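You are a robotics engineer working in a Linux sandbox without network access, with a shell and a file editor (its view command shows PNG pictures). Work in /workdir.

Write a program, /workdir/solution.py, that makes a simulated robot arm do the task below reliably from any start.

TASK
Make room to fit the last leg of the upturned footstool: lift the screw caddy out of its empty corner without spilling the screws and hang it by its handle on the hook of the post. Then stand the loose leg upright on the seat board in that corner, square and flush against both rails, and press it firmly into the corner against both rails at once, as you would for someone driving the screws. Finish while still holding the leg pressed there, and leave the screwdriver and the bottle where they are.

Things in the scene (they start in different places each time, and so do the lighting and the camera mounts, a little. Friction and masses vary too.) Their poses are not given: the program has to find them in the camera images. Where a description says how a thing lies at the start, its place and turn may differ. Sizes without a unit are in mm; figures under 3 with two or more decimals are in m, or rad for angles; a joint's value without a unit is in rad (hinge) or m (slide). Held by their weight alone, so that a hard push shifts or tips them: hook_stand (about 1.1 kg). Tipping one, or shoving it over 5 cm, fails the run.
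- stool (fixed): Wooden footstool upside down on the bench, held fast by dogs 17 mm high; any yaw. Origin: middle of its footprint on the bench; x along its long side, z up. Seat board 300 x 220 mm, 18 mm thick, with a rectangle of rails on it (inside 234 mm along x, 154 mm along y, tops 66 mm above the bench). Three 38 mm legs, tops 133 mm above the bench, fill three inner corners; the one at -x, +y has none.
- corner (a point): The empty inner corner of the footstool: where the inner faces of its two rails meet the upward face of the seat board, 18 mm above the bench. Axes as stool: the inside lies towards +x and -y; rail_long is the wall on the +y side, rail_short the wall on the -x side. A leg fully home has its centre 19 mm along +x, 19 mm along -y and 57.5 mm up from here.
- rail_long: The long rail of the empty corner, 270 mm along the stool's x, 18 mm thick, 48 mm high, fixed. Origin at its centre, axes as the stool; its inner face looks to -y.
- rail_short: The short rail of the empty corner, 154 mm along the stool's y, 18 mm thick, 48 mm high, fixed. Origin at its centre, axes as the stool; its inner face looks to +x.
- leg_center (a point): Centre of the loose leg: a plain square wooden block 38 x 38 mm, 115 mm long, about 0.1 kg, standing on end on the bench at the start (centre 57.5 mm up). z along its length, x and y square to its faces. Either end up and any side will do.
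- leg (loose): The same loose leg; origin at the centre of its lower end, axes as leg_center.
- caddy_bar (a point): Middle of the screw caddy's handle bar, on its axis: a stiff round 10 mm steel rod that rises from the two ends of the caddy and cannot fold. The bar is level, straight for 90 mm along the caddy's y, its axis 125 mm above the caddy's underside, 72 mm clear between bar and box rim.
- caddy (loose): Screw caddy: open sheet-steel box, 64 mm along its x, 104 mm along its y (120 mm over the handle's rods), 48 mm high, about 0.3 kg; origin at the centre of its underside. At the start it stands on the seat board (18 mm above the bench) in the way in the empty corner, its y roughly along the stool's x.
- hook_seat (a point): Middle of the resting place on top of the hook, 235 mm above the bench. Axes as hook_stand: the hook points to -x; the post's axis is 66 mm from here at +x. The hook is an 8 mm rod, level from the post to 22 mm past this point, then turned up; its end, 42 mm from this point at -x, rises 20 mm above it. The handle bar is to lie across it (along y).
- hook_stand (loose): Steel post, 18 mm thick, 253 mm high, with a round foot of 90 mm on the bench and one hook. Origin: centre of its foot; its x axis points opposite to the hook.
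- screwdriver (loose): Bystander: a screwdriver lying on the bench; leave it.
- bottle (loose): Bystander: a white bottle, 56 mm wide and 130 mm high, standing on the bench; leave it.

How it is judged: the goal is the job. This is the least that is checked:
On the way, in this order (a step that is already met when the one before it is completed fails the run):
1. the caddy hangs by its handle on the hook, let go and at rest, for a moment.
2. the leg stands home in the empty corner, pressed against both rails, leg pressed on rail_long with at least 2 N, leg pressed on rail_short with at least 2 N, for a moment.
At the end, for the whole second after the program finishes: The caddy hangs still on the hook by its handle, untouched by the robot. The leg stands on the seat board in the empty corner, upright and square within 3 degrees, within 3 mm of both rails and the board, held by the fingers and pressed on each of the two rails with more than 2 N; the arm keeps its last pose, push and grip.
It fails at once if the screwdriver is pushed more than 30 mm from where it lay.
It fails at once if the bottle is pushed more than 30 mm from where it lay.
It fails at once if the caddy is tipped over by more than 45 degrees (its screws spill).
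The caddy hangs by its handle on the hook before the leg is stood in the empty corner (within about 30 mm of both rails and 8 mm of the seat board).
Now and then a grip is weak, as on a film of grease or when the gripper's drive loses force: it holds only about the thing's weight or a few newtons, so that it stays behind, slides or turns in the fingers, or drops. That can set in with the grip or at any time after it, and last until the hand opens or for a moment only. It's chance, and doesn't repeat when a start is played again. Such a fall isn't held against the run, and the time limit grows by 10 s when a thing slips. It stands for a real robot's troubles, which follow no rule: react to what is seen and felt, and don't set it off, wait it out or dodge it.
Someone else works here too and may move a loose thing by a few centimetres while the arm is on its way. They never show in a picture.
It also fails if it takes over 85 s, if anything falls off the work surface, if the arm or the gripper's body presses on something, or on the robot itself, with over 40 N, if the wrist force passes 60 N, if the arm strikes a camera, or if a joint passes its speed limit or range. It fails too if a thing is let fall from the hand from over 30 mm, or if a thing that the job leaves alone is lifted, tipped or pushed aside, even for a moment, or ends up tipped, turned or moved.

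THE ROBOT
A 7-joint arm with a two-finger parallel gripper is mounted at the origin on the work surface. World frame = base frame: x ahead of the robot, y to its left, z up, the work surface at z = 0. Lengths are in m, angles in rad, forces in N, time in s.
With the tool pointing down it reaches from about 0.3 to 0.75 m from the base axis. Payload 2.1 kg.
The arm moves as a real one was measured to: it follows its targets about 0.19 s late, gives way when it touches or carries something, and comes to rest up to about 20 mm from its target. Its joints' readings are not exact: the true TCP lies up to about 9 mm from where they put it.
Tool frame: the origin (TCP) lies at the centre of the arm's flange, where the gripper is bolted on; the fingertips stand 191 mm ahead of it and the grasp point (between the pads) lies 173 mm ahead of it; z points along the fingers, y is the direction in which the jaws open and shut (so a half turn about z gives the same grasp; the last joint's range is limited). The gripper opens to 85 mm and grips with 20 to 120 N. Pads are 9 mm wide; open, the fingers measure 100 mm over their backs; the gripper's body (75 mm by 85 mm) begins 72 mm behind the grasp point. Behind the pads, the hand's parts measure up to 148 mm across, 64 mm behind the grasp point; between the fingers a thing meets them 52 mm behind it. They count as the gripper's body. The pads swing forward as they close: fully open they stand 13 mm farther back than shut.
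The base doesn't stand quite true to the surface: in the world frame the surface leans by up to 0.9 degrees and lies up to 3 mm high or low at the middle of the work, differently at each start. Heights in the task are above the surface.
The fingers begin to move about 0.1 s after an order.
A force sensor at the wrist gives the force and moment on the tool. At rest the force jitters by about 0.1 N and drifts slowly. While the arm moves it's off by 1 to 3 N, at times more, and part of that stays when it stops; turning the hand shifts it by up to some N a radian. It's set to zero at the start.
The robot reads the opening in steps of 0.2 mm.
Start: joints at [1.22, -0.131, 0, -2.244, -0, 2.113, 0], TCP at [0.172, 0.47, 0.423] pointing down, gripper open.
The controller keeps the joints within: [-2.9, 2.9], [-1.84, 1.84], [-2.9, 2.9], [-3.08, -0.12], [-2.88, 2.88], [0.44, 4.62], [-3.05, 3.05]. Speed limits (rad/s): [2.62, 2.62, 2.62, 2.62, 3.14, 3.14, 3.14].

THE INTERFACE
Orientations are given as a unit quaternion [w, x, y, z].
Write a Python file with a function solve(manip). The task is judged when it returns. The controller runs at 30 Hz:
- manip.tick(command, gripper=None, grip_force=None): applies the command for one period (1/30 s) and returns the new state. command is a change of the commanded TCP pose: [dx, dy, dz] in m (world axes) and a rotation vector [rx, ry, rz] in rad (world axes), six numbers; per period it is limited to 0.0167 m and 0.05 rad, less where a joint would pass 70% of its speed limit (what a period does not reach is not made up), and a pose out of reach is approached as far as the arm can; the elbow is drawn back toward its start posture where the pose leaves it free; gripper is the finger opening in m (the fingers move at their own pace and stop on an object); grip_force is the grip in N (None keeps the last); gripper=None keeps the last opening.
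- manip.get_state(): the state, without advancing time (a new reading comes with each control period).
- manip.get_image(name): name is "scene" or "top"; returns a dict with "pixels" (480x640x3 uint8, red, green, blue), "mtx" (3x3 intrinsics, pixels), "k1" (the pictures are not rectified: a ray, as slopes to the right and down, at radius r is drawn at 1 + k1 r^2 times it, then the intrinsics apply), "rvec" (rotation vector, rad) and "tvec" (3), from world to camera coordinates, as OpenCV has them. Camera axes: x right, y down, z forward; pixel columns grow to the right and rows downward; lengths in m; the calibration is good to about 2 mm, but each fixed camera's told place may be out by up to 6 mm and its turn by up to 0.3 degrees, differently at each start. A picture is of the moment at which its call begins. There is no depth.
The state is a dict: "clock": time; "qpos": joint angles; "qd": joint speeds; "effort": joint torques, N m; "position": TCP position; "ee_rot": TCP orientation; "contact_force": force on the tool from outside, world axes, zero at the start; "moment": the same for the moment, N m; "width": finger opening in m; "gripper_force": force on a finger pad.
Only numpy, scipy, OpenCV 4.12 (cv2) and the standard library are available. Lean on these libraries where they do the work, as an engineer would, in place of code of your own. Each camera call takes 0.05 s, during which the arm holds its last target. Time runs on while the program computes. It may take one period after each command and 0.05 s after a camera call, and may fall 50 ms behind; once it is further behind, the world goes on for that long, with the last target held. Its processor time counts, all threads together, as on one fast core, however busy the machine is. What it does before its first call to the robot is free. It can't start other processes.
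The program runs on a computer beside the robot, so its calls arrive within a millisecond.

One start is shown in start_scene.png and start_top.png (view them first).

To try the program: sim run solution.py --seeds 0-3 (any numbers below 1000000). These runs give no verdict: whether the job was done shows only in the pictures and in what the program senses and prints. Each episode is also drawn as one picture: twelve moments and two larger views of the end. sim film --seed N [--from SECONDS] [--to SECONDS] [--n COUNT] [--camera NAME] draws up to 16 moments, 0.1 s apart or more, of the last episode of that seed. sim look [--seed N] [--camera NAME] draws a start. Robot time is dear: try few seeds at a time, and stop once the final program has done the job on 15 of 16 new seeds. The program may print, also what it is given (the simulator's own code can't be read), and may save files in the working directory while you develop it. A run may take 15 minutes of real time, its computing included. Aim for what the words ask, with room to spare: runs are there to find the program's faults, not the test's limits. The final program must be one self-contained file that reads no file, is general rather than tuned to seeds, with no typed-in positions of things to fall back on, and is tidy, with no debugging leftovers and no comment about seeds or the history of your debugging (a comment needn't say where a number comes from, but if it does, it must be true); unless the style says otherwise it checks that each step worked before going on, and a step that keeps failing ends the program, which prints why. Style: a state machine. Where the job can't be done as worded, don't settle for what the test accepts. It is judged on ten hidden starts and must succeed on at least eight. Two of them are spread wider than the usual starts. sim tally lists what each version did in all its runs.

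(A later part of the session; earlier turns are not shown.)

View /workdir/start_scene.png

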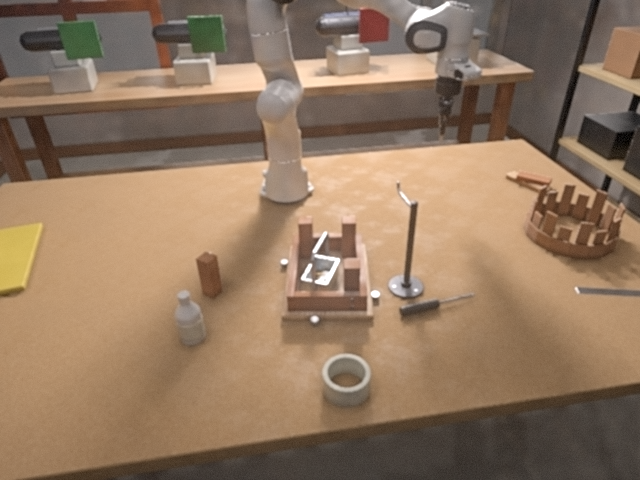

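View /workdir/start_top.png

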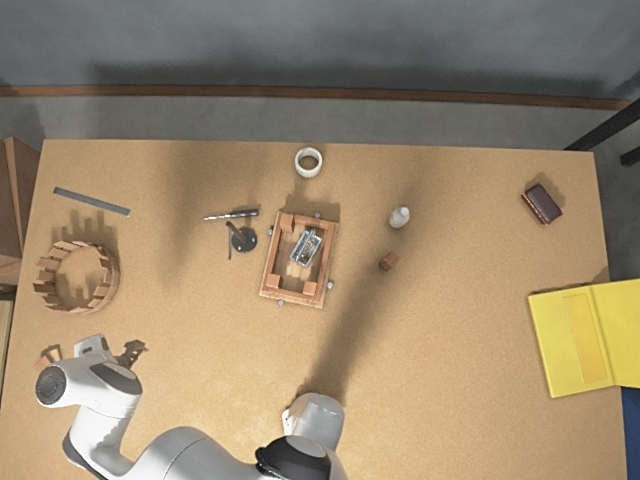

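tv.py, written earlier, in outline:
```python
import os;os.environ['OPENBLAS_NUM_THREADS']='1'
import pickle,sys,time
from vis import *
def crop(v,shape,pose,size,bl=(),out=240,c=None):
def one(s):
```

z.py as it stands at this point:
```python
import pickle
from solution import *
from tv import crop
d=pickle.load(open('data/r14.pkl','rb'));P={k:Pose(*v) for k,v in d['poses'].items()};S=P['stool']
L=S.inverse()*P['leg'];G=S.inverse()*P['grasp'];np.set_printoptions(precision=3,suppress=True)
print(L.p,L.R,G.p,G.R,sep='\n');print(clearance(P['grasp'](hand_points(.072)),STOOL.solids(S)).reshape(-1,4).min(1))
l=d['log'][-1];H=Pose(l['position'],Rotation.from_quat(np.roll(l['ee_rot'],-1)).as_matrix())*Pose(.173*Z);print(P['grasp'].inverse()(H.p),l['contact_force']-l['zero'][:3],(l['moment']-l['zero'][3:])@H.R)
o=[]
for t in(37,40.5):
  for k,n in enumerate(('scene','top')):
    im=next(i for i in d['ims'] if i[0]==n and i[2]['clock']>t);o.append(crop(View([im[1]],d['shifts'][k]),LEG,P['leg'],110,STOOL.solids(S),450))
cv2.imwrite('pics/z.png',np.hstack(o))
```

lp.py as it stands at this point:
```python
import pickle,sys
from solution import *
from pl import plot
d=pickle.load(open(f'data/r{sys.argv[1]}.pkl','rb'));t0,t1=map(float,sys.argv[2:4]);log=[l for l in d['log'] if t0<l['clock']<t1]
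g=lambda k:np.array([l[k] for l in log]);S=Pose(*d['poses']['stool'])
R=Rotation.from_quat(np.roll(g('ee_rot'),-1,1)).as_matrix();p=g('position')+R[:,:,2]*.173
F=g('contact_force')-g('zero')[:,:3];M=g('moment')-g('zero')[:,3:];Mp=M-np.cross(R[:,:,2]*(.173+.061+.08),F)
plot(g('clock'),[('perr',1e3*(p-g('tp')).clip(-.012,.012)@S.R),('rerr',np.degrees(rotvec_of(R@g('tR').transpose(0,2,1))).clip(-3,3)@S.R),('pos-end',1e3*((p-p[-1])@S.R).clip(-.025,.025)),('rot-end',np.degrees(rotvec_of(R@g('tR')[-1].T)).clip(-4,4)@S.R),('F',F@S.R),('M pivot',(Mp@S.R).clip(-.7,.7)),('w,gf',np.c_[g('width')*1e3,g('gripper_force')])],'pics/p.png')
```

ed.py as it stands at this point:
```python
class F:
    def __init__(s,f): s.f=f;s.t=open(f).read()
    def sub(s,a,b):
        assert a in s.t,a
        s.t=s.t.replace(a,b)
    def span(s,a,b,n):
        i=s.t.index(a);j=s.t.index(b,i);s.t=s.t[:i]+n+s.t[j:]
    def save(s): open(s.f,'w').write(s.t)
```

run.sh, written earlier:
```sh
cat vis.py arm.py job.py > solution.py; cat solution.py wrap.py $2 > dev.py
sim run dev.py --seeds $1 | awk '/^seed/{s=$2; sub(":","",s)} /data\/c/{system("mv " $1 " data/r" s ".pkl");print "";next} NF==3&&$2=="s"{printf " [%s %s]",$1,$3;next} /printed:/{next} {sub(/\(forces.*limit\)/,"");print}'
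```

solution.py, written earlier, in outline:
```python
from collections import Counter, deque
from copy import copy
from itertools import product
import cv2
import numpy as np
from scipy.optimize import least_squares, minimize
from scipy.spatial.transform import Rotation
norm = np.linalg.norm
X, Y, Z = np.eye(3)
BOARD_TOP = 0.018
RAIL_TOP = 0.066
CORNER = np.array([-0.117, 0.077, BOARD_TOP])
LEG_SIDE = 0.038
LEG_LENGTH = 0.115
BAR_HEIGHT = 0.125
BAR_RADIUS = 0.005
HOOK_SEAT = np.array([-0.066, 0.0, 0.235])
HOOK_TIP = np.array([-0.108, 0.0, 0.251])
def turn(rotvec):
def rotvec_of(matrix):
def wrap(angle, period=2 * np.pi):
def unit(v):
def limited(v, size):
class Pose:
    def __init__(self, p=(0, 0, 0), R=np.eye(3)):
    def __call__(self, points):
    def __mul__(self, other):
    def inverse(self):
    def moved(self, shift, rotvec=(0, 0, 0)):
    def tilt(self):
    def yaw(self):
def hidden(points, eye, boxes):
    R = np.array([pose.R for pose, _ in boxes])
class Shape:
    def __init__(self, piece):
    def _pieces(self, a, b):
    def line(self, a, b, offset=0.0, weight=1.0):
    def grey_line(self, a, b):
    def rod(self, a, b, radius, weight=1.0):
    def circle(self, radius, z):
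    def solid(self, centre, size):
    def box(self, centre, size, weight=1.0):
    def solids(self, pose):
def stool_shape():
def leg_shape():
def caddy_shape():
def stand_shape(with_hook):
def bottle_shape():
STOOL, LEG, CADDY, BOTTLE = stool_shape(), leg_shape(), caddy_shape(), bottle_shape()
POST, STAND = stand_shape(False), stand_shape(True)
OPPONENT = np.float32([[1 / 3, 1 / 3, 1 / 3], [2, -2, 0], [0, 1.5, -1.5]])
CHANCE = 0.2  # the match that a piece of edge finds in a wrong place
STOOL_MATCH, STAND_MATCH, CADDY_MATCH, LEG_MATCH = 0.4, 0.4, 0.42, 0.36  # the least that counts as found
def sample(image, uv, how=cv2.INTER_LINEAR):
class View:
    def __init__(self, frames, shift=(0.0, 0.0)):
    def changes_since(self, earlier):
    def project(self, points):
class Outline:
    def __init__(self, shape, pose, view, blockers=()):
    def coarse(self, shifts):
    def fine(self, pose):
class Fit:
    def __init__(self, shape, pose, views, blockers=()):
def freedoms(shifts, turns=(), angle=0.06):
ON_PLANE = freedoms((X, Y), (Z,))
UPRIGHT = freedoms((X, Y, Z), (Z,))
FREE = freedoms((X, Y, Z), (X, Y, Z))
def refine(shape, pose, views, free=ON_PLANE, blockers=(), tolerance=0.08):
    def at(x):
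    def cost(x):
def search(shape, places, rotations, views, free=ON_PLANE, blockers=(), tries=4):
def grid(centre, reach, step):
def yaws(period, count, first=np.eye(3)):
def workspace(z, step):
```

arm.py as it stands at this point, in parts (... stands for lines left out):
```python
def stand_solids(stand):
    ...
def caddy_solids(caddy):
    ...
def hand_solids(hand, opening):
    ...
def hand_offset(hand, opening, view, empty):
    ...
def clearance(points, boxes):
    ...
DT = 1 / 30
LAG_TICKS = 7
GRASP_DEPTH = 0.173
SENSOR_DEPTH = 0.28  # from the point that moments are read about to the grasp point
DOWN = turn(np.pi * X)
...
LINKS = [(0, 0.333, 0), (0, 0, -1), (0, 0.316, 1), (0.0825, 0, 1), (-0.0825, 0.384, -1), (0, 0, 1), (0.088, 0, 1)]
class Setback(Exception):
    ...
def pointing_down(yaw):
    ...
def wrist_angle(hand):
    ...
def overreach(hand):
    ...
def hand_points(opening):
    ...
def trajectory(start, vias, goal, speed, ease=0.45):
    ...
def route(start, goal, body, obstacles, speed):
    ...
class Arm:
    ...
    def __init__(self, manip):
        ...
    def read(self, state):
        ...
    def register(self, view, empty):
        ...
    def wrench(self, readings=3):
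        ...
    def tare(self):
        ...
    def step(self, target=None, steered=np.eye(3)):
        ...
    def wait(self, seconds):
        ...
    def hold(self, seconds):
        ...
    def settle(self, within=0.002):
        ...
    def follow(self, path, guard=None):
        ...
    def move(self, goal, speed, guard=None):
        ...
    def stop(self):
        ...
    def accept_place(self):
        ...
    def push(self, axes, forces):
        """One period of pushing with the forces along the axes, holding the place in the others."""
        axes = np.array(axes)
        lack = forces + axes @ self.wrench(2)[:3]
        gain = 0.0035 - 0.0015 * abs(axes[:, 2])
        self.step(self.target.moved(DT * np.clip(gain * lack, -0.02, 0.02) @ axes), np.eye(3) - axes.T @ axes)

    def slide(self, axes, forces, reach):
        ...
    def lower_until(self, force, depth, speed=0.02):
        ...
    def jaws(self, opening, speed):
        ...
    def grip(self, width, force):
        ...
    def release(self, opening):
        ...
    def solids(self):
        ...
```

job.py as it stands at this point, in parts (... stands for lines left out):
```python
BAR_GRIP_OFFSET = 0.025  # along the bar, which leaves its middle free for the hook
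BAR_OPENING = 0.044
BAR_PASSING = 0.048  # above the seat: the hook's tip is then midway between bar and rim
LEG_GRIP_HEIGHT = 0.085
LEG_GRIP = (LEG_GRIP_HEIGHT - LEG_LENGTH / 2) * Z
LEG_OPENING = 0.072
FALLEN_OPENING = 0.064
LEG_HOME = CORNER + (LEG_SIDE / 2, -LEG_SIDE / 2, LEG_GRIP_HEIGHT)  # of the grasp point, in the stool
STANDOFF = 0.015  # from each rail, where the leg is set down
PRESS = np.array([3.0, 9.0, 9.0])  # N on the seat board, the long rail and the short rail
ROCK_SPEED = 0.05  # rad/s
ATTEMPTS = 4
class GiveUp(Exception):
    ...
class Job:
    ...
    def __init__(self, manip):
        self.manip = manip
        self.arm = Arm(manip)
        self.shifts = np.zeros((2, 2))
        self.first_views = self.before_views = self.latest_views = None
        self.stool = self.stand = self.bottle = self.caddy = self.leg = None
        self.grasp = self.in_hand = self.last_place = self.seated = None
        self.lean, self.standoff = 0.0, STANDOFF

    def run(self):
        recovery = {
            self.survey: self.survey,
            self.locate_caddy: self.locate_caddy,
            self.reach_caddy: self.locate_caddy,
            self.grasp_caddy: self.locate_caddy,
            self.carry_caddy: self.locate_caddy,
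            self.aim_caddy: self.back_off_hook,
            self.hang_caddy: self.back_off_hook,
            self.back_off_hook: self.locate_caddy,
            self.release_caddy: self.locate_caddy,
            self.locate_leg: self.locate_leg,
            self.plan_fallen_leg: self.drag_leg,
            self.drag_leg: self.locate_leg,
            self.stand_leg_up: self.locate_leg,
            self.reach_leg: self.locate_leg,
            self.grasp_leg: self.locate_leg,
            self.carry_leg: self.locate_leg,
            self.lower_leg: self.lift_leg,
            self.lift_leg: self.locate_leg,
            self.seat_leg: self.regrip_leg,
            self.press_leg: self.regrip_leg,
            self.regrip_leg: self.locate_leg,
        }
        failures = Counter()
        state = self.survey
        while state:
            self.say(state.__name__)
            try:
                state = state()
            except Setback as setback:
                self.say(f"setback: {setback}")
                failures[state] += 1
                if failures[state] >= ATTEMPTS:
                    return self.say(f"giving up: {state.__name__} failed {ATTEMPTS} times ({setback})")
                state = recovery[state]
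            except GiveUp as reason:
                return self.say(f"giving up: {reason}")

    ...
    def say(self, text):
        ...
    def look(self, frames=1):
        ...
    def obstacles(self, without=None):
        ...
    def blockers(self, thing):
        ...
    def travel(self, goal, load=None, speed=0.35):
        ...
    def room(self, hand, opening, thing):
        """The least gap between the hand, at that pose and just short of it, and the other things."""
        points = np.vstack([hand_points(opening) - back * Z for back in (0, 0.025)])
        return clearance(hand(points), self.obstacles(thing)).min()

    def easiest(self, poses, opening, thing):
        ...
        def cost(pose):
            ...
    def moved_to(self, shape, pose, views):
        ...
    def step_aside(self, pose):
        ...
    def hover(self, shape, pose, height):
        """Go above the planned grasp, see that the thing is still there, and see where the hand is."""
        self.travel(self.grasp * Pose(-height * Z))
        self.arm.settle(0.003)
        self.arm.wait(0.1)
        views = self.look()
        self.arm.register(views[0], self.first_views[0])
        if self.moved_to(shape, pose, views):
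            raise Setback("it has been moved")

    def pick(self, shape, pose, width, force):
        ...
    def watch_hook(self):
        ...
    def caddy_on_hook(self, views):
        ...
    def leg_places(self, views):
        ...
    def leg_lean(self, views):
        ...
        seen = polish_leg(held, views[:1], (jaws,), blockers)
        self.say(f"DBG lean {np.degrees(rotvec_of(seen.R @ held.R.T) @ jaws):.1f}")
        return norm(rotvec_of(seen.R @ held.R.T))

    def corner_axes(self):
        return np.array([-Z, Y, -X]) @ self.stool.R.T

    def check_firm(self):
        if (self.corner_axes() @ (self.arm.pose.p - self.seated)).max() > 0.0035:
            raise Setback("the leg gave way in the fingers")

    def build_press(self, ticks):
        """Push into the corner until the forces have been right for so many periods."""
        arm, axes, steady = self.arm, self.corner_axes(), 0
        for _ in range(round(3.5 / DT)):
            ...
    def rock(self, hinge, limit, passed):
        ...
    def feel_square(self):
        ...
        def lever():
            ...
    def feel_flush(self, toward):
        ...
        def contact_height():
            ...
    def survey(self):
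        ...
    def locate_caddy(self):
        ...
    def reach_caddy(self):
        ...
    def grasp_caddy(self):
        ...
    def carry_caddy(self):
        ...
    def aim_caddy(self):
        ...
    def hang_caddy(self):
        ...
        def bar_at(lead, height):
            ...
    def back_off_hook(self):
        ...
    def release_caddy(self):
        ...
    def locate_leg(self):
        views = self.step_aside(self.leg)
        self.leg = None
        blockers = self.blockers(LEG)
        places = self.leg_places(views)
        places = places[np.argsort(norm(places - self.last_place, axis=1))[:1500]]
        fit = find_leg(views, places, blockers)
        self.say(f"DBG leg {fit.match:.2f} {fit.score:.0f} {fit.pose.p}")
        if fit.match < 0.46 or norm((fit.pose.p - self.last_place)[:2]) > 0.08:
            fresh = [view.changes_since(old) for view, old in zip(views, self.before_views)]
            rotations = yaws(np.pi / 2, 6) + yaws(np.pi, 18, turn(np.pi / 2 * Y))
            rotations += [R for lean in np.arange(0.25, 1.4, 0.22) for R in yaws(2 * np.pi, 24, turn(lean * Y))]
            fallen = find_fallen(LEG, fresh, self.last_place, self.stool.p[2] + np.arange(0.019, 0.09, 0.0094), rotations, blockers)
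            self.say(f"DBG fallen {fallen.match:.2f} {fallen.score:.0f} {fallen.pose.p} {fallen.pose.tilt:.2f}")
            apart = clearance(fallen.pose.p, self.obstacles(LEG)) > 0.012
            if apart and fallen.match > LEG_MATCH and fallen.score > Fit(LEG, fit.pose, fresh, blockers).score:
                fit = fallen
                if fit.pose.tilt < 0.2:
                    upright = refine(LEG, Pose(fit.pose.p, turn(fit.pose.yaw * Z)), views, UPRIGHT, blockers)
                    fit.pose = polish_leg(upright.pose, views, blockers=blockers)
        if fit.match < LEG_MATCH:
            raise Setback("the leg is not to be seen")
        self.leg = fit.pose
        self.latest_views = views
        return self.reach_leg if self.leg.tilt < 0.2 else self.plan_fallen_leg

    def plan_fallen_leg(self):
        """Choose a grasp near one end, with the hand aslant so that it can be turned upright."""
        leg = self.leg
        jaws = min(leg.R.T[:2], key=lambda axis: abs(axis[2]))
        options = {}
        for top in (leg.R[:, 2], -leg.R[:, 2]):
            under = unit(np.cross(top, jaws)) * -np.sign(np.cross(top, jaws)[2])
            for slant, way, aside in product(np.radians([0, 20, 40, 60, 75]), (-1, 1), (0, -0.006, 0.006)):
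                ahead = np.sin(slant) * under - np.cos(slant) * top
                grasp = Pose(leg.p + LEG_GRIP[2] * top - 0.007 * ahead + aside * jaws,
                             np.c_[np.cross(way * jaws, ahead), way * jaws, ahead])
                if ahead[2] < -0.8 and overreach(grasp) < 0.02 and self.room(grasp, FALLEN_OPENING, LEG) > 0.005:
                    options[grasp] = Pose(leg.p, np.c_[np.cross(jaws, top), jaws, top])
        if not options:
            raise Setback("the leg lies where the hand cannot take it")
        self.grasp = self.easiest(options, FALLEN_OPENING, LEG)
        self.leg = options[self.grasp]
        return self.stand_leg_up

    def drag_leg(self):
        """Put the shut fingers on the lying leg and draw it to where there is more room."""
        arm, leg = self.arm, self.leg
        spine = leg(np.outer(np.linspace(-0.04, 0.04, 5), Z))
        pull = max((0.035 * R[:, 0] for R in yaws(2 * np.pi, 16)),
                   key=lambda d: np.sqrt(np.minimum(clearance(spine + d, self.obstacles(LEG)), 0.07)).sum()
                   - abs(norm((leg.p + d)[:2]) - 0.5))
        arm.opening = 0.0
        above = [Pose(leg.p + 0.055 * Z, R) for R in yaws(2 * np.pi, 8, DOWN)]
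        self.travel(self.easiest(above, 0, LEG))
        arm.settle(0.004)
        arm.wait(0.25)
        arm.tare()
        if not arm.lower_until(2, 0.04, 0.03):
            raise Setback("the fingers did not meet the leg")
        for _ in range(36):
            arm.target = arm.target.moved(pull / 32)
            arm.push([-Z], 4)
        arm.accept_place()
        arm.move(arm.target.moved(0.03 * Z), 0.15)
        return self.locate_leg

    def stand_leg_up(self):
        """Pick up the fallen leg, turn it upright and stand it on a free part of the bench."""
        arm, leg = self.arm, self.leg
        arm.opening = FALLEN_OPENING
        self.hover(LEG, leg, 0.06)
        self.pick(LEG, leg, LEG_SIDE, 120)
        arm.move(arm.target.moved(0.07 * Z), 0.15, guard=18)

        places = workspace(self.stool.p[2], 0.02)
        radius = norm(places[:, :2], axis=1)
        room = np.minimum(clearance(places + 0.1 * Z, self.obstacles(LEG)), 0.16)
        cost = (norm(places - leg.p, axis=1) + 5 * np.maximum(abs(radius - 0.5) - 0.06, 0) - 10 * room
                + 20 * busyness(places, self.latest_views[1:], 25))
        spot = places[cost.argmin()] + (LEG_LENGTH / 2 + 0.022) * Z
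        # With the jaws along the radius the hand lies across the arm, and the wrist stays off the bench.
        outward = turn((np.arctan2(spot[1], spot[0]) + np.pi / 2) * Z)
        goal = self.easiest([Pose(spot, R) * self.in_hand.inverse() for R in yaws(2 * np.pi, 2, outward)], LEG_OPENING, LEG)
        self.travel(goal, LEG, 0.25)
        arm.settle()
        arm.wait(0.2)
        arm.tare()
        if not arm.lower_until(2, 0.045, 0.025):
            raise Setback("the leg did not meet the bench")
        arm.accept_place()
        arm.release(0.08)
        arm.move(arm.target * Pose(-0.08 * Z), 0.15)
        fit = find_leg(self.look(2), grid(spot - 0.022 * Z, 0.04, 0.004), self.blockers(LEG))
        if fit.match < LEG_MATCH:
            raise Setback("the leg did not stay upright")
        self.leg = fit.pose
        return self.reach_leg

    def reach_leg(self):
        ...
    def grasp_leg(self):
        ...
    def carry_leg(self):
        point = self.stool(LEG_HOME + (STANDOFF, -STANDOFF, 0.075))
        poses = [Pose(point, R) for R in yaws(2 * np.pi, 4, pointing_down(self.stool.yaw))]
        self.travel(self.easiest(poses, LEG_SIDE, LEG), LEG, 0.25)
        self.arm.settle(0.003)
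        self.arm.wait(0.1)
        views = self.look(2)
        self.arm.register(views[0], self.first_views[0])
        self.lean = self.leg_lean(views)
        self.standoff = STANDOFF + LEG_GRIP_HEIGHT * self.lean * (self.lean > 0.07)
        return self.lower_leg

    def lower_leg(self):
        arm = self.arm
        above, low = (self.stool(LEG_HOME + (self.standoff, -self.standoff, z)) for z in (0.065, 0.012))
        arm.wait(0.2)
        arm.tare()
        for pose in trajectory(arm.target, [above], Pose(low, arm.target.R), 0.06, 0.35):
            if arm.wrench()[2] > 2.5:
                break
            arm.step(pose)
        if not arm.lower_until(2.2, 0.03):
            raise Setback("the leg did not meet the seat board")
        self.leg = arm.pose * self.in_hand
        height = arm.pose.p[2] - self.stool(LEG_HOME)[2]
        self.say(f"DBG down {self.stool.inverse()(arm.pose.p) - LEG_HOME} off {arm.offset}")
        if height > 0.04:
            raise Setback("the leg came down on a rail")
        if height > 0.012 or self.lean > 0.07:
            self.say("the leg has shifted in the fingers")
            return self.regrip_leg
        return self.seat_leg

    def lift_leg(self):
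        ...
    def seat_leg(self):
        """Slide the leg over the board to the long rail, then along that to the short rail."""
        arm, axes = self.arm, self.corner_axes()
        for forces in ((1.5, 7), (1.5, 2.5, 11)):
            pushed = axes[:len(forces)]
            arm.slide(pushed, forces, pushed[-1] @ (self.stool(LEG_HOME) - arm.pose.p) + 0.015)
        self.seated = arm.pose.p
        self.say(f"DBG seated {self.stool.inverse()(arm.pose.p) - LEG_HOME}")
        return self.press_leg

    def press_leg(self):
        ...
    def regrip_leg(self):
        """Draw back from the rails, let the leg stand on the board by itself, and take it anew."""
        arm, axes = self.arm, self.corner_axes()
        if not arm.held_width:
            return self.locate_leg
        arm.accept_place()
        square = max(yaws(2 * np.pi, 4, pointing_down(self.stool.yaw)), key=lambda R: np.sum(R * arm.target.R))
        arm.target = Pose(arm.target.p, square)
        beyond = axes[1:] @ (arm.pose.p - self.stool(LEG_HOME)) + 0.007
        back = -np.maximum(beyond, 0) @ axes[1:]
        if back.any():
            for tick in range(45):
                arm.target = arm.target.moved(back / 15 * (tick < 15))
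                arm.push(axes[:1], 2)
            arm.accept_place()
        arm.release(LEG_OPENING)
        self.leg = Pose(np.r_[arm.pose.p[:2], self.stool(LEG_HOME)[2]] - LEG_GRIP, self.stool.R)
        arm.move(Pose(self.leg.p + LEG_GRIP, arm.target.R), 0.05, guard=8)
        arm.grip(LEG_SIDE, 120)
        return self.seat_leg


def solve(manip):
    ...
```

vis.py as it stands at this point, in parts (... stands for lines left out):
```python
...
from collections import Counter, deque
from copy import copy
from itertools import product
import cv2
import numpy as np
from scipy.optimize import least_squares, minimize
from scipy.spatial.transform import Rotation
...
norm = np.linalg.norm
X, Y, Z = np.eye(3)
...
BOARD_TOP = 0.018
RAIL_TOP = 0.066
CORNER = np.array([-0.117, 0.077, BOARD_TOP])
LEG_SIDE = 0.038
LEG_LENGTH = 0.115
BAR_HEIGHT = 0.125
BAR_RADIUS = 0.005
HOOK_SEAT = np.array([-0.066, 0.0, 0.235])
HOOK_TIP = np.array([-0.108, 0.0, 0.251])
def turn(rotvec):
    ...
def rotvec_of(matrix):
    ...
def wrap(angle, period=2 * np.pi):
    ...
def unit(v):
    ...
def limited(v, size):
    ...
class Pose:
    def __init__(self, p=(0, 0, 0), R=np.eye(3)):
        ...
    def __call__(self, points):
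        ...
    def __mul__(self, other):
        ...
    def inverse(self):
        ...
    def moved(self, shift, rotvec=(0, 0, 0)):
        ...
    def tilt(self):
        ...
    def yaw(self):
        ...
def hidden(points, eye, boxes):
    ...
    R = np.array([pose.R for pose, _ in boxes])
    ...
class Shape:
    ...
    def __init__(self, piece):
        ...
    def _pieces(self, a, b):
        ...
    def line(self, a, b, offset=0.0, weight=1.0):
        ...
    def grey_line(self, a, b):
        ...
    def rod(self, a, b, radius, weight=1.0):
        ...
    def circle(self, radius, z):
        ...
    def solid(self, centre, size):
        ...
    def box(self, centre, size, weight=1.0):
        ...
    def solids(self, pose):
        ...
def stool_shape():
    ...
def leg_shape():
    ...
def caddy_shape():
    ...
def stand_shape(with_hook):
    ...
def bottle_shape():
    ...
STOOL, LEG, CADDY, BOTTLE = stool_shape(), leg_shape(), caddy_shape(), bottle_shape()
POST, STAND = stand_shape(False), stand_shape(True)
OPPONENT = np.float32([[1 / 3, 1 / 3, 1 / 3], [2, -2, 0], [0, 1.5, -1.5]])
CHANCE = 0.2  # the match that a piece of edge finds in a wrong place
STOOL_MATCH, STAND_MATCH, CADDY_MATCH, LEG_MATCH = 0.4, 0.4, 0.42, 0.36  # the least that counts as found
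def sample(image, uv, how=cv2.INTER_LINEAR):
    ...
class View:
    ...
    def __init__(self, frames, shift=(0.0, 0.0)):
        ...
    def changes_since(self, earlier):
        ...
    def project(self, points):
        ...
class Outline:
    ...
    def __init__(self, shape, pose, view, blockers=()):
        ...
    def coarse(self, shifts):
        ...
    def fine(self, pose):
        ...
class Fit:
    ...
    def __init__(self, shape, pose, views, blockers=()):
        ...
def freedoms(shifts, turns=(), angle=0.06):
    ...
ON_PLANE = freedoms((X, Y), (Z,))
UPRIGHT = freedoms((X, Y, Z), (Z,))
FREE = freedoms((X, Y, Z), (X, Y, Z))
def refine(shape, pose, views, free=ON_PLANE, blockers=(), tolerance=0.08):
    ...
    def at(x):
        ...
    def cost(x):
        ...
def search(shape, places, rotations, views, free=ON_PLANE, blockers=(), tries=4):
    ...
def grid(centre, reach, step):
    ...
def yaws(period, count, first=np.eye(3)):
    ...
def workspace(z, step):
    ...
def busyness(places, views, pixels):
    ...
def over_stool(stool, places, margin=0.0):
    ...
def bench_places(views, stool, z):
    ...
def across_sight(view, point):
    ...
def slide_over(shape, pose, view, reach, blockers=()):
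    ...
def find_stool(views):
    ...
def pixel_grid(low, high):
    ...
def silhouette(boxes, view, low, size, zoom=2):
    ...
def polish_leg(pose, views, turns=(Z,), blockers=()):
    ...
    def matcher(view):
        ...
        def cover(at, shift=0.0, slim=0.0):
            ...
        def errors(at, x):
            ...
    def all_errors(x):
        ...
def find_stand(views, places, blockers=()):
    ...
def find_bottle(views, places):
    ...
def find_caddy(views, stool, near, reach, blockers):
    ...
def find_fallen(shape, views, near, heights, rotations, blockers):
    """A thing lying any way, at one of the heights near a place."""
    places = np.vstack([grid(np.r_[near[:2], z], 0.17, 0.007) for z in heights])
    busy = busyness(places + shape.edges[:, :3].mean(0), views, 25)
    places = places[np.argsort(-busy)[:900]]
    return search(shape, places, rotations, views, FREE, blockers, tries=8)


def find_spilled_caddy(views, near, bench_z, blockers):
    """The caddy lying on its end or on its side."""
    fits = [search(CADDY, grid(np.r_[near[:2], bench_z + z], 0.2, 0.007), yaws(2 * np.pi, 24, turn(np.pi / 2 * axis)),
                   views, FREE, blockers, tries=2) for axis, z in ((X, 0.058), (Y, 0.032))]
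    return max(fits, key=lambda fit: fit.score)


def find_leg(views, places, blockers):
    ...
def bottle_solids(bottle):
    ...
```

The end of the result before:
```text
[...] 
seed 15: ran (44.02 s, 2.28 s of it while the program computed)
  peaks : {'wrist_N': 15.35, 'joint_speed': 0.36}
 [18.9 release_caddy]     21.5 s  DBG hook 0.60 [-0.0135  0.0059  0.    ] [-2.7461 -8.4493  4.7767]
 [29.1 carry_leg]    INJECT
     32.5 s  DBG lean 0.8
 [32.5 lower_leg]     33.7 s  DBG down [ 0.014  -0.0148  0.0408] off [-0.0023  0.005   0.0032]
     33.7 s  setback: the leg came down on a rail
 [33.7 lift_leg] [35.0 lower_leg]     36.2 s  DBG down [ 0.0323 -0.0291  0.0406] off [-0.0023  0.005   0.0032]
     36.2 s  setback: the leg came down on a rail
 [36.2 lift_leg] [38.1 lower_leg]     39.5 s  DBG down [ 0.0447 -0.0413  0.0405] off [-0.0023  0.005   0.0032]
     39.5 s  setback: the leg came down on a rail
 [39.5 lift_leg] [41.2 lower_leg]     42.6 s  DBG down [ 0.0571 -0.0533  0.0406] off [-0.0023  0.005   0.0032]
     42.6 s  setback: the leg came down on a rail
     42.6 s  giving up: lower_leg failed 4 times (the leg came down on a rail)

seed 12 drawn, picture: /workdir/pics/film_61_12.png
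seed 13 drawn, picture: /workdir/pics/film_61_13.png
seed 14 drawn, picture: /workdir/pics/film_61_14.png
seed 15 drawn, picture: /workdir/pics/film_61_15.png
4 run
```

```bash
cd /workdir; cat > z.py <<'E'
import pickle
from solution import *
from tv import crop
d=pickle.load(open('data/r14.pkl','rb'));P={k:Pose(*v) for k,v in d['poses'].items()};S=P['stool']
o=[]
for k,n in enumerate(('scene','top')):
  r=[]
  for t in(22,36.5,46,55):
    im=next(i for i in d['ims'] if i[0]==n and i[2]['clock']>t);r.append(crop(View([im[1]],d['shifts'][k]),LEG,P['leg'],150,STOOL.solids(S),400))
  o.append(np.hstack(r))
cv2.imwrite('pics/z.png',np.vstack(o))
E
python3 z.py; python3 lp.py 14 58 62
```

View /workdir/pics/z.png

View /workdir/pics/p.png

View /workdir/pics/film_61_13.png

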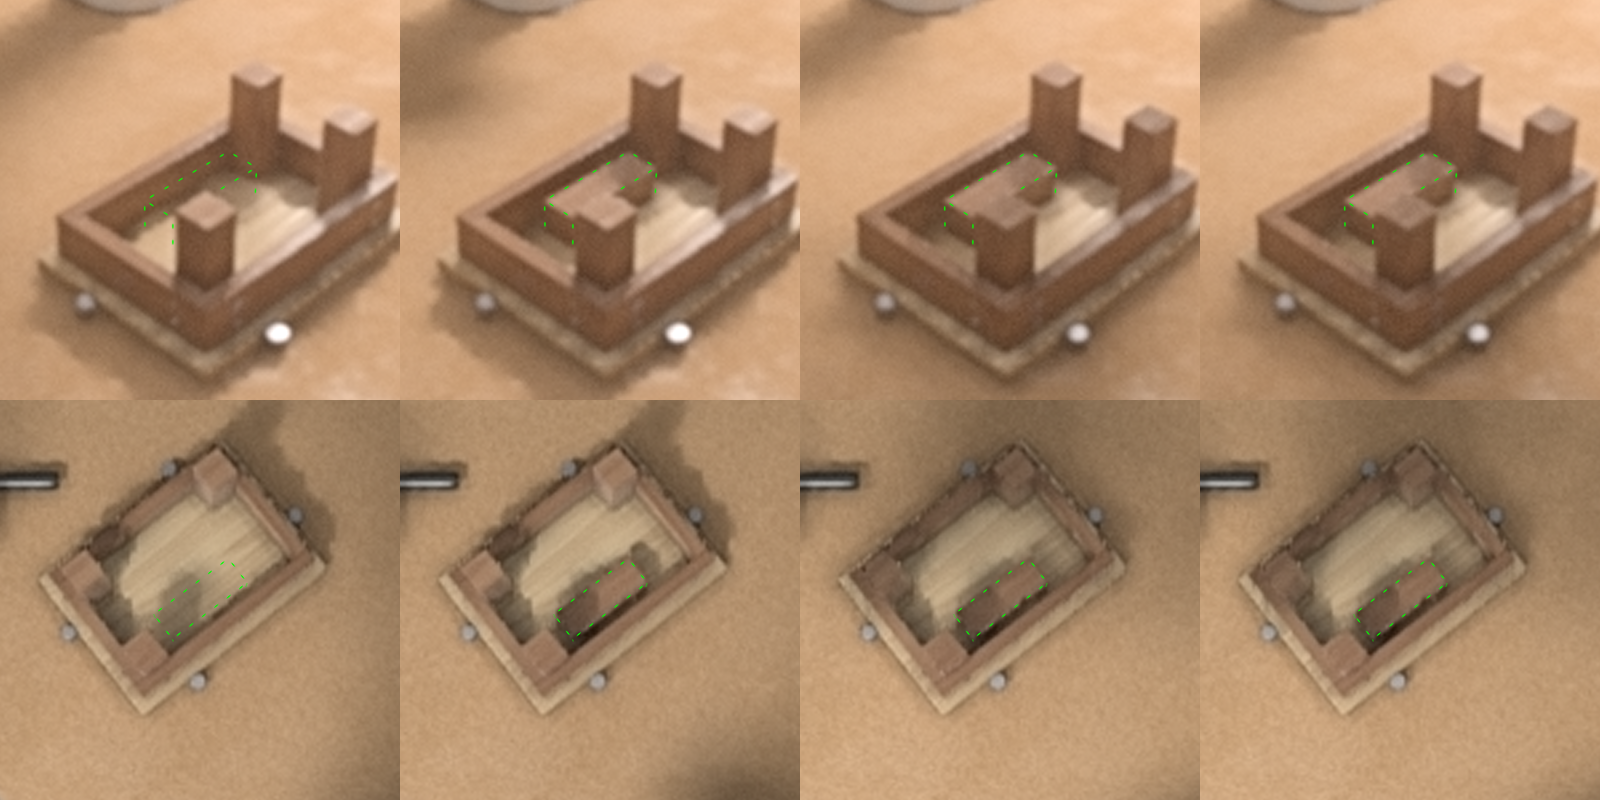

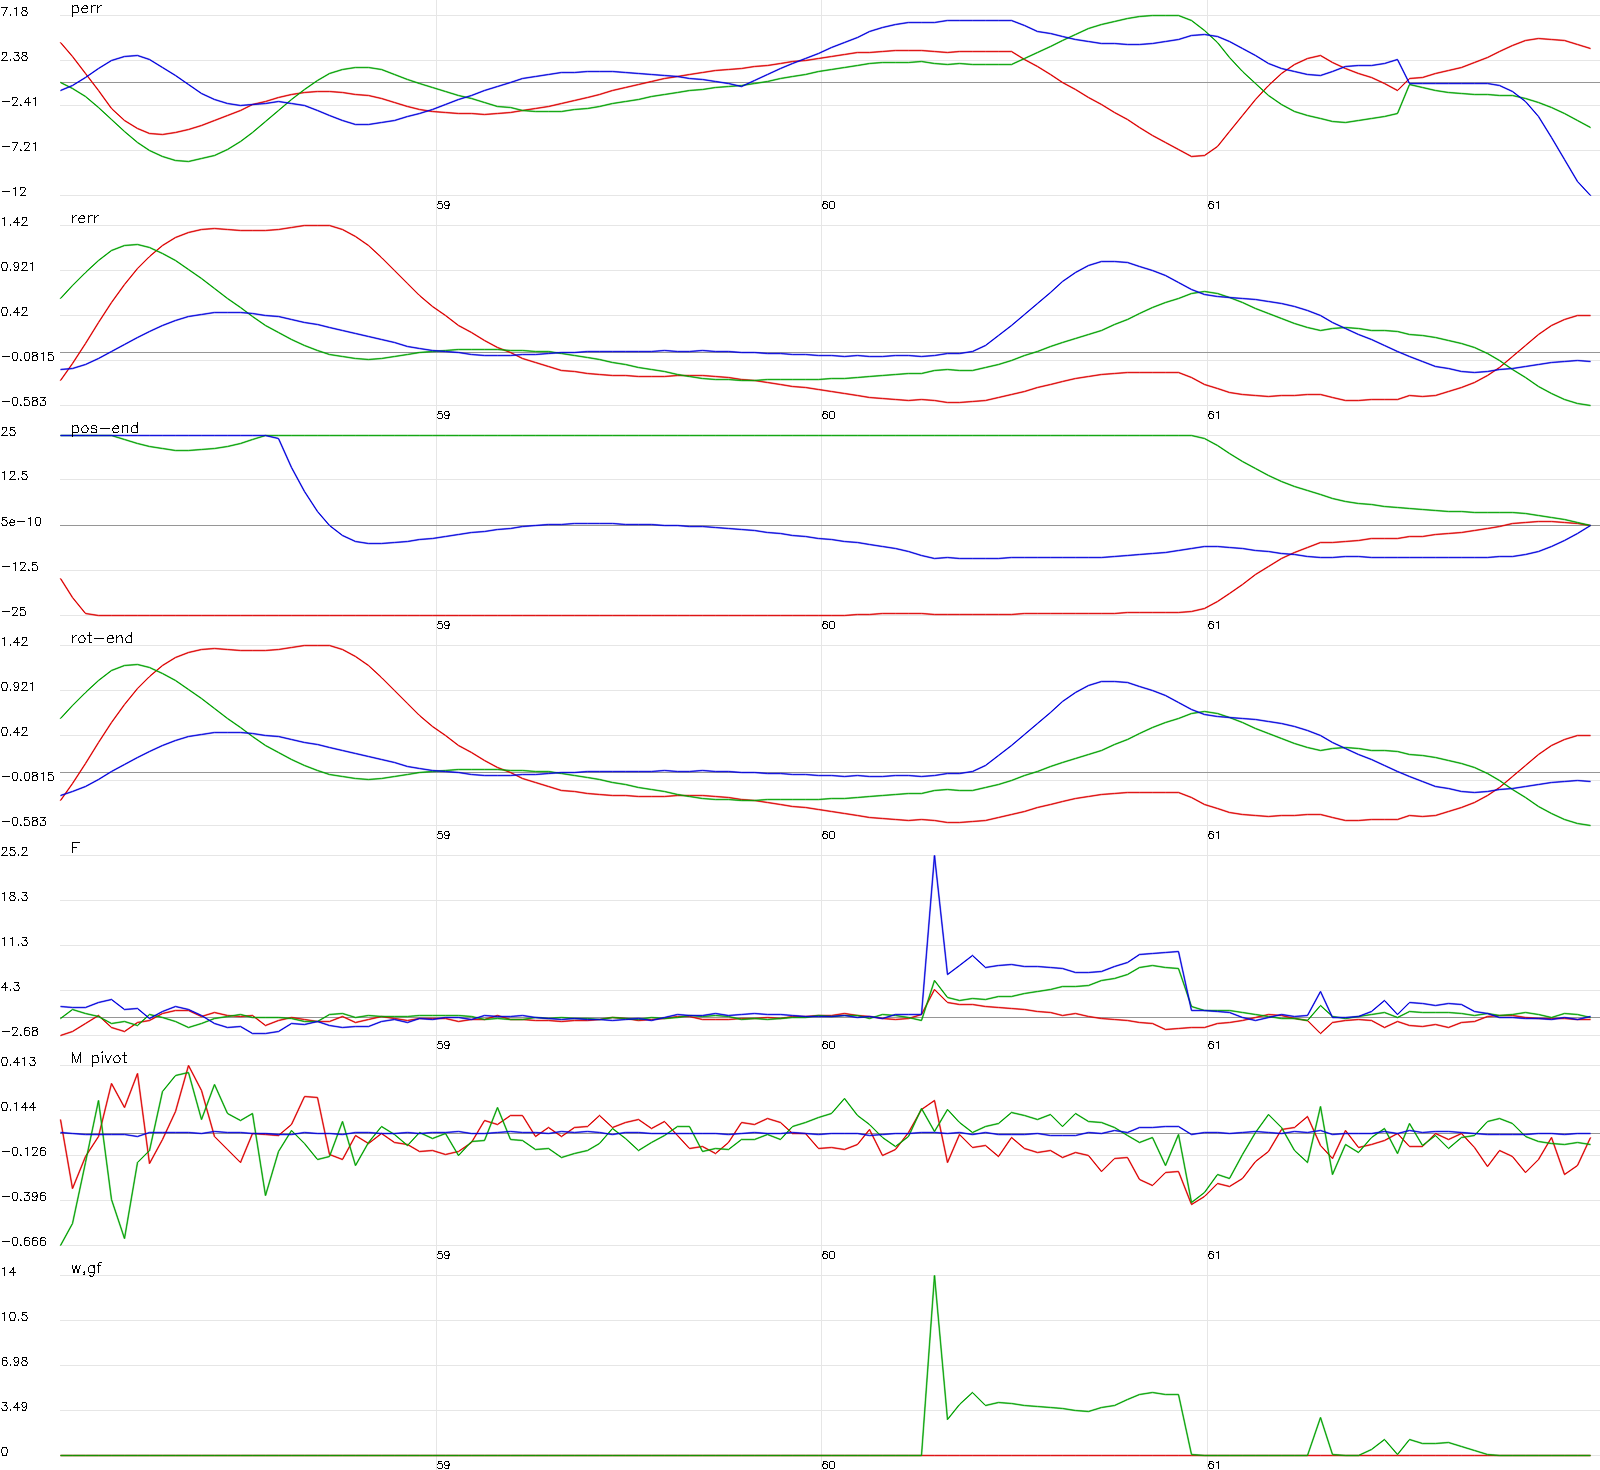

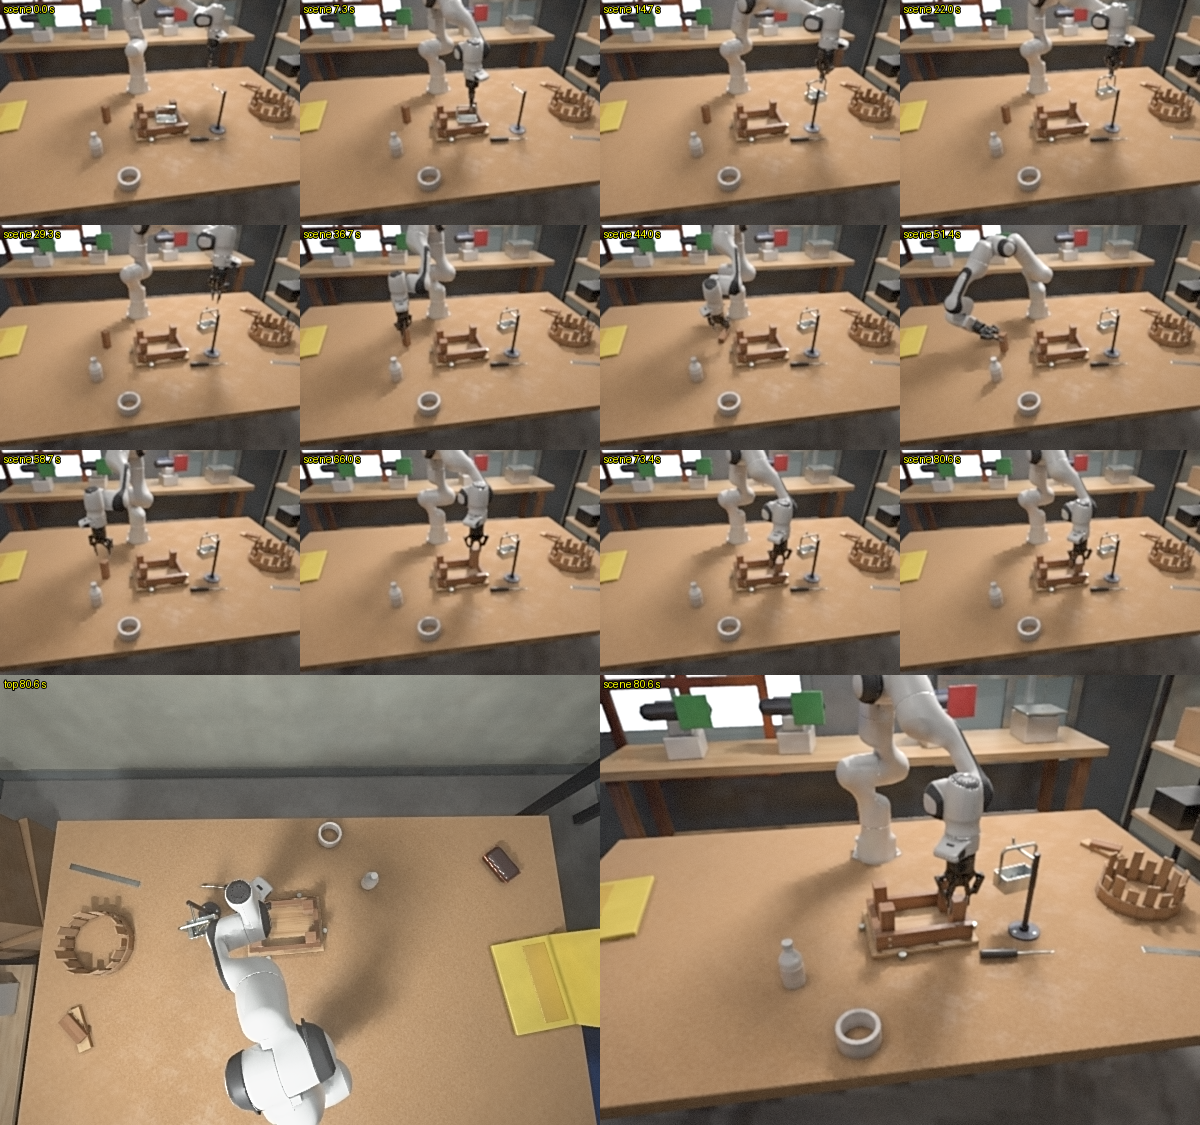

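```bash
cd /workdir; python3 - <<'E'
from ed import F
f=F('arm.py')
f.sub('''        axes = np.array(axes)
''','''        self.check_grip()
''')
f.sub('''    def push(''','''    def check_grip(self):
        if self.held_width and self.state["gripper_force"] < 0.5 * self.grip_force:
            raise Setback("the grip has gone feeble")

    def push(''')
f.save()
f=F('job.py')
f.span("    def drag_leg","    def stand_leg_up","")
f.sub("self.plan_fallen_leg: self.drag_leg,\n            self.drag_leg: self.locate_leg,","self.plan_fallen_leg: self.locate_leg,")
f.sub("(0, -0.006, 0.006)","(0, -0.005, 0.005, -0.009, 0.009)")
f.sub('''                if ahead[2] < -0.8 and overreach(grasp) < 0.02 and self.room(grasp, FALLEN_OPENING, LEG) > 0.005:
                    options[grasp] = Pose(leg.p, np.c_[np.cross(jaws, top), jaws, top])
        if not options:
''','''                if ahead[2] < -0.8 and overreach(grasp) < 0.02:
                    options[grasp] = Pose(leg.p, np.c_[np.cross(jaws, top), jaws, top])
                    gaps[grasp] = min(self.room(grasp, FALLEN_OPENING, LEG), (FALLEN_OPENING - LEG_SIDE) / 2 - abs(aside))
        roomy = [grasp for grasp, gap in gaps.items() if gap > max(0.0005, 0.8 * max(gaps.values()))]
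        if not roomy:
''')
f.sub("        options = {}\n","        options, gaps = {}, {}\n");f.sub("self.easiest(options,","self.easiest(roomy,")
f.span("            rotations = yaws(np.pi / 2, 6)",'            self.say(f"DBG fallen','''            fallen = find_fallen_leg(fresh, self.last_place, self.stool.p[2], blockers)
''')
f.sub("for back in (0, 0.025)]","for back in (0, 0.025, 0.05, 0.075)]");f.sub("at that pose and just short of it","at that pose and on its way in")
f.span("        point = self.stool(LEG_HOME + (STANDOFF","        self.arm.settle(0.003)\n        self.arm.wait(0.1)\n        views = self.look(2)",'''        homes = [Pose(self.stool(LEG_HOME), R) for R in yaws(2 * np.pi, 4, pointing_down(self.stool.yaw))]
        self.home = self.easiest(homes, LEG_SIDE, LEG)
        self.travel(self.home.moved(self.stool.R @ (STANDOFF, -STANDOFF, 0.075)), LEG, 0.25)
''')
f.sub("if height > 0.04:","if height > 0.04 and self.standoff < 0.025:")
f.span('''        square = max(yaws''','\n\ndef solve','''        arm.held_width = None
        arm.target = Pose(arm.target.p, self.home.R)
        back = -np.maximum(axes[1:] @ (arm.pose.p - self.home.p) + 0.008, 0) @ axes[1:]
        if back.any():
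            for tick in range(40):
                arm.target = arm.target.moved(back / 15 * (tick < 15))
                arm.push(axes[:1], 1.5)
            arm.accept_place()
        arm.release(0.08)
        arm.move(Pose(np.r_[arm.target.p[:2], self.home.p[2]], self.home.R), 0.06, guard=10)
        arm.settle()
        self.leg = Pose(arm.target.p - LEG_GRIP, self.stool.R)
        # It stands between the jaws, but anywhere along the pads.
        along = self.home.R[:, 0]
        places = self.leg.p + np.outer(np.arange(-0.04, 0.041, 0.002), along)
        places = places[((places - self.home.p) @ axes[1:].T < 0.003).all(1)]
        fit = search(LEG, places, [self.leg.R], self.look(2)[:1], freedoms((X, Y)), self.blockers(LEG))
        self.say(f"DBG regrip {fit.match:.2f} {fit.score:.1f} {(fit.pose.p - self.leg.p) @ self.home.R}")
        if fit.match < 0.27:
            raise Setback("the leg is not seen standing between the fingers")
        aside = (fit.pose.p - self.leg.p) @ along
        if abs(aside) > 0.004:
            arm.move(arm.target.moved(aside * along), 0.05, guard=10)
            arm.settle()
        arm.grip(LEG_SIDE, 120)
        return self.seat_leg
''')
f.t=f.t.replace("arm.pose.p[2] - self.stool(LEG_HOME)[2]","arm.pose.p[2] - self.home.p[2]").replace("(self.stool(LEG_HOME) - arm.pose.p)","(self.home.p - arm.pose.p)")
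f.sub("self.last_place = self.seated","self.last_place = self.home = self.seated")
f.sub("    def check_firm(self):\n","    def check_firm(self):\n        self.arm.check_grip()\n")
f.save()
f=F('vis.py')
f.sub("def find_spilled_caddy(",'''def find_fallen_leg(views, near, bench_z, blockers):
    """The leg standing or lying on bench or board or, if that fits clearly better, propped on something."""
    fits = [find_fallen(LEG, views, near, bench_z + size / 2 + np.array([0, BOARD_TOP]), rotations, blockers)
            for size, rotations in ((LEG_LENGTH, yaws(np.pi / 2, 6)), (LEG_SIDE, yaws(np.pi, 30, turn(np.pi / 2 * Y))))]
    flat = max(fits, key=lambda fit: fit.score)
    slants = [R for lean in np.linspace(0.25, np.pi / 2, 7) for R in yaws(2 * np.pi, 24, turn(lean * Y))]
    propped = find_fallen(LEG, views, near, bench_z + np.arange(0.028, 0.09, 0.0094), slants, blockers)
    return propped if propped.score > 1.2 * flat.score else flat


def find_spilled_caddy(''')
f.save()
E
cat > weak.py <<'E'
_s=Job.say;_t=Rec.tick;ST={'n':0}
def say(self,t):
    _s(self,t)
    if ' ' not in str(t): ST['state']=t;ST['n']=0
def tick(s,c,o=None,f=None):
    ST['n']+=1;j=s.job;plan=min(PLAN,key=lambda p:norm(j.stool.p[:2]-p[0]))
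    if ST['state']==plan[1] and ST['n']==plan[2] and 'left' not in ST: ST['left']=plan[3];print('INJECT')
    if ST.get('left',0)>0:
        ST['left']-=1
        if o: ST['left']=0
        else: ST['mask']=8;o=.03795
    r=_t(s,c,o,f)
    if ST.get('mask',0)>0: ST['mask']-=1;r=dict(r,gripper_force=119)
    return r
Job.say=say;Rec.tick=tick
PLAN=[((.502,-.037),'seat_leg',1,999),((.473,.053),'press_leg',40,999),((.530,-.086),'press_leg',30,5),((.510,-.103),'seat_leg',20,45)]
E
bash run.sh 10,11,12,15 weak.py | sed -E 's/[0-9.]+ s  DBG (aim|touch|width|hook).*//'
```

```text
seed 10: ran (49.59 s, 2.89 s of it while the program computed)
  peaks : {'wrist_N': 18.1, 'joint_speed': 0.47}
 [0.0 survey] [1.6 reach_caddy] [5.6 grasp_caddy] [10.9 carry_caddy] [15.0 aim_caddy]     
 [15.4 hang_caddy]     
 [22.0 release_caddy]     
 [24.6 reach_leg] [29.4 grasp_leg]     
 [32.9 carry_leg]     36.7 s  DBG lean -0.5
 [36.7 lower_leg]     39.1 s  DBG down [ 0.0151 -0.0154 -0.0024] off [-0.0006  0.0063  0.0001]
 [39.1 seat_leg]    INJECT
     43.0 s  DBG seated [-0.0029  0.0018 -0.0021]
 [43.0 press_leg]     44.9 s  DBG rock [0. 0. 1.] 1.4 True
     45.9 s  DBG rock [-0.6 -0.8  0. ] 1.4 True
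     46.6 s  DBG rock [ 0.8 -0.6 -0. ] 0.4 True
     
     48.2 s  DBG creep [-0.0004  0.0005  0.0001] rot [-0.2996 -0.0539  0.1186] tilt 0.4 yaw 0.7
     48.2 s  done: pressing with 9.3 N and 10.0 N on the rails, 2.4 N down

seed 11: ran (53.97 s, 2.9 s of it while the program computed)
  peaks : {'wrist_N': 17.02, 'joint_speed': 0.33}
 [0.0 survey] [1.7 reach_caddy] [5.7 grasp_caddy] [10.9 carry_caddy] [15.8 aim_caddy]     
 [16.2 hang_caddy]     
 [22.9 release_caddy]     
 [25.4 reach_leg] [30.4 grasp_leg]     32.2 s  DBG moved? 0.74 0.66 [0.0064 0.0027 0.    ]
     
 [34.0 carry_leg]     37.9 s  DBG lean -2.0
 [37.9 lower_leg]     40.4 s  DBG down [ 0.0155 -0.015   0.0004] off [-0.0025  0.002   0.0026]
 [40.4 seat_leg]     44.0 s  DBG seated [-0.0048  0.0011  0.0015]
 [44.0 press_leg]    INJECT
     47.1 s  DBG rock [0. 0. 1.] 0.9 True
     48.3 s  DBG rock [-1.  -0.2  0. ] 1.8 True
     50.0 s  DBG rock [ 0.2 -1.  -0. ] 4.2 True
     
     52.6 s  DBG creep [0.0006 0.0006 0.0003] rot [-0.3509 -0.1515 -0.0945] tilt 3.7 yaw 0.6
     52.6 s  done: pressing with 8.5 N and 9.6 N on the rails, 1.9 N down

seed 12: ran (59.75 s, 2.65 s of it while the program computed)
  peaks : {'wrist_N': 17.19, 'joint_speed': 0.41}
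 [0.0 survey] [1.6 reach_caddy] [4.8 grasp_caddy] [8.9 carry_caddy] [12.9 aim_caddy]     
 [13.4 hang_caddy]     
 [20.2 release_caddy]     
 [22.8 reach_leg] [27.1 grasp_leg]     
 [30.7 carry_leg]     34.8 s  DBG lean -0.7
 [34.8 lower_leg]     37.2 s  DBG down [ 0.015  -0.0154 -0.0008] off [-0.0022  0.0016  0.    ]
 [37.2 seat_leg]     40.5 s  DBG seated [-0.0005  0.0004 -0.    ]
 [40.5 press_leg]    INJECT
     42.2 s  setback: the leg gave way in the fingers
 [42.2 regrip_leg]     45.6 s  DBG regrip 0.54 6.1 [-0.0051 -0.0031 -0.    ]
    DBG feeble 27.828030288219452
 [50.0 seat_leg]     52.2 s  DBG seated [-0.0013  0.0004  0.0017]
 [52.2 press_leg]     54.4 s  DBG rock [0. 0. 1.] 1.7 True
     55.5 s  DBG rock [-0.4 -0.9  0. ] 2.3 True
     56.4 s  DBG rock [ 0.9 -0.4 -0. ] 0.7 True
     
     58.3 s  DBG creep [ 0.0002 -0.0003  0.0003] rot [-0.2286 -0.1235 -0.1338] tilt 1.3 yaw 1.7
     58.3 s  done: pressing with 9.0 N and 9.3 N on the rails, 2.4 N down

seed 15: ran (58.2 s, 2.4 s of it while the program computed)
  peaks : {'wrist_N': 16.66, 'joint_speed': 0.36}
 [0.0 survey] [1.7 reach_caddy] [5.5 grasp_caddy] [9.6 carry_caddy] [13.0 aim_caddy]     
 [13.4 hang_caddy]     
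 [18.9 release_caddy]     
 [21.4 reach_leg] [25.2 grasp_leg]     
 [29.0 carry_leg]     32.3 s  DBG lean -1.4
 [32.3 lower_leg]     34.7 s  DBG down [ 0.0152 -0.0148  0.0015] off [-0.0026  0.0033  0.0032]
 [34.7 seat_leg]    INJECT
     37.1 s  setback: the hand found no firm stop
 [37.1 regrip_leg]     40.1 s  DBG regrip 0.54 6.1 [-0.0087  0.0045  0.    ]
    DBG feeble 2.884391024708748
 [43.6 seat_leg]     44.1 s  setback: the grip has gone feeble
 [44.1 regrip_leg]     45.8 s  DBG regrip 0.51 5.5 [0.002  0.0028 0.    ]
 [47.0 seat_leg]     50.2 s  DBG seated [-0.0007 -0.004   0.0018]
 [50.2 press_leg]     52.9 s  DBG rock [0. 0. 1.] 2.2 True
     53.7 s  DBG rock [-1.  -0.3  0. ] 1.0 True
     54.6 s  DBG rock [ 0.3 -1.  -0. ] 1.3 True
     
     56.8 s  DBG creep [-0.0001  0.0007 -0.0002] rot [-0.0201 -0.1931  0.0405] tilt 0.7 yaw 1.8
     56.8 s  done: pressing with 9.3 N and 9.2 N on the rails, 2.1 N down

seed 10 drawn, picture: /workdir/pics/film_65_10.png
seed 11 drawn, picture: /workdir/pics/film_65_11.png
seed 12 drawn, picture: /workdir/pics/film_65_12.png
seed 15 drawn, picture: /workdir/pics/film_65_15.png
4 run
```

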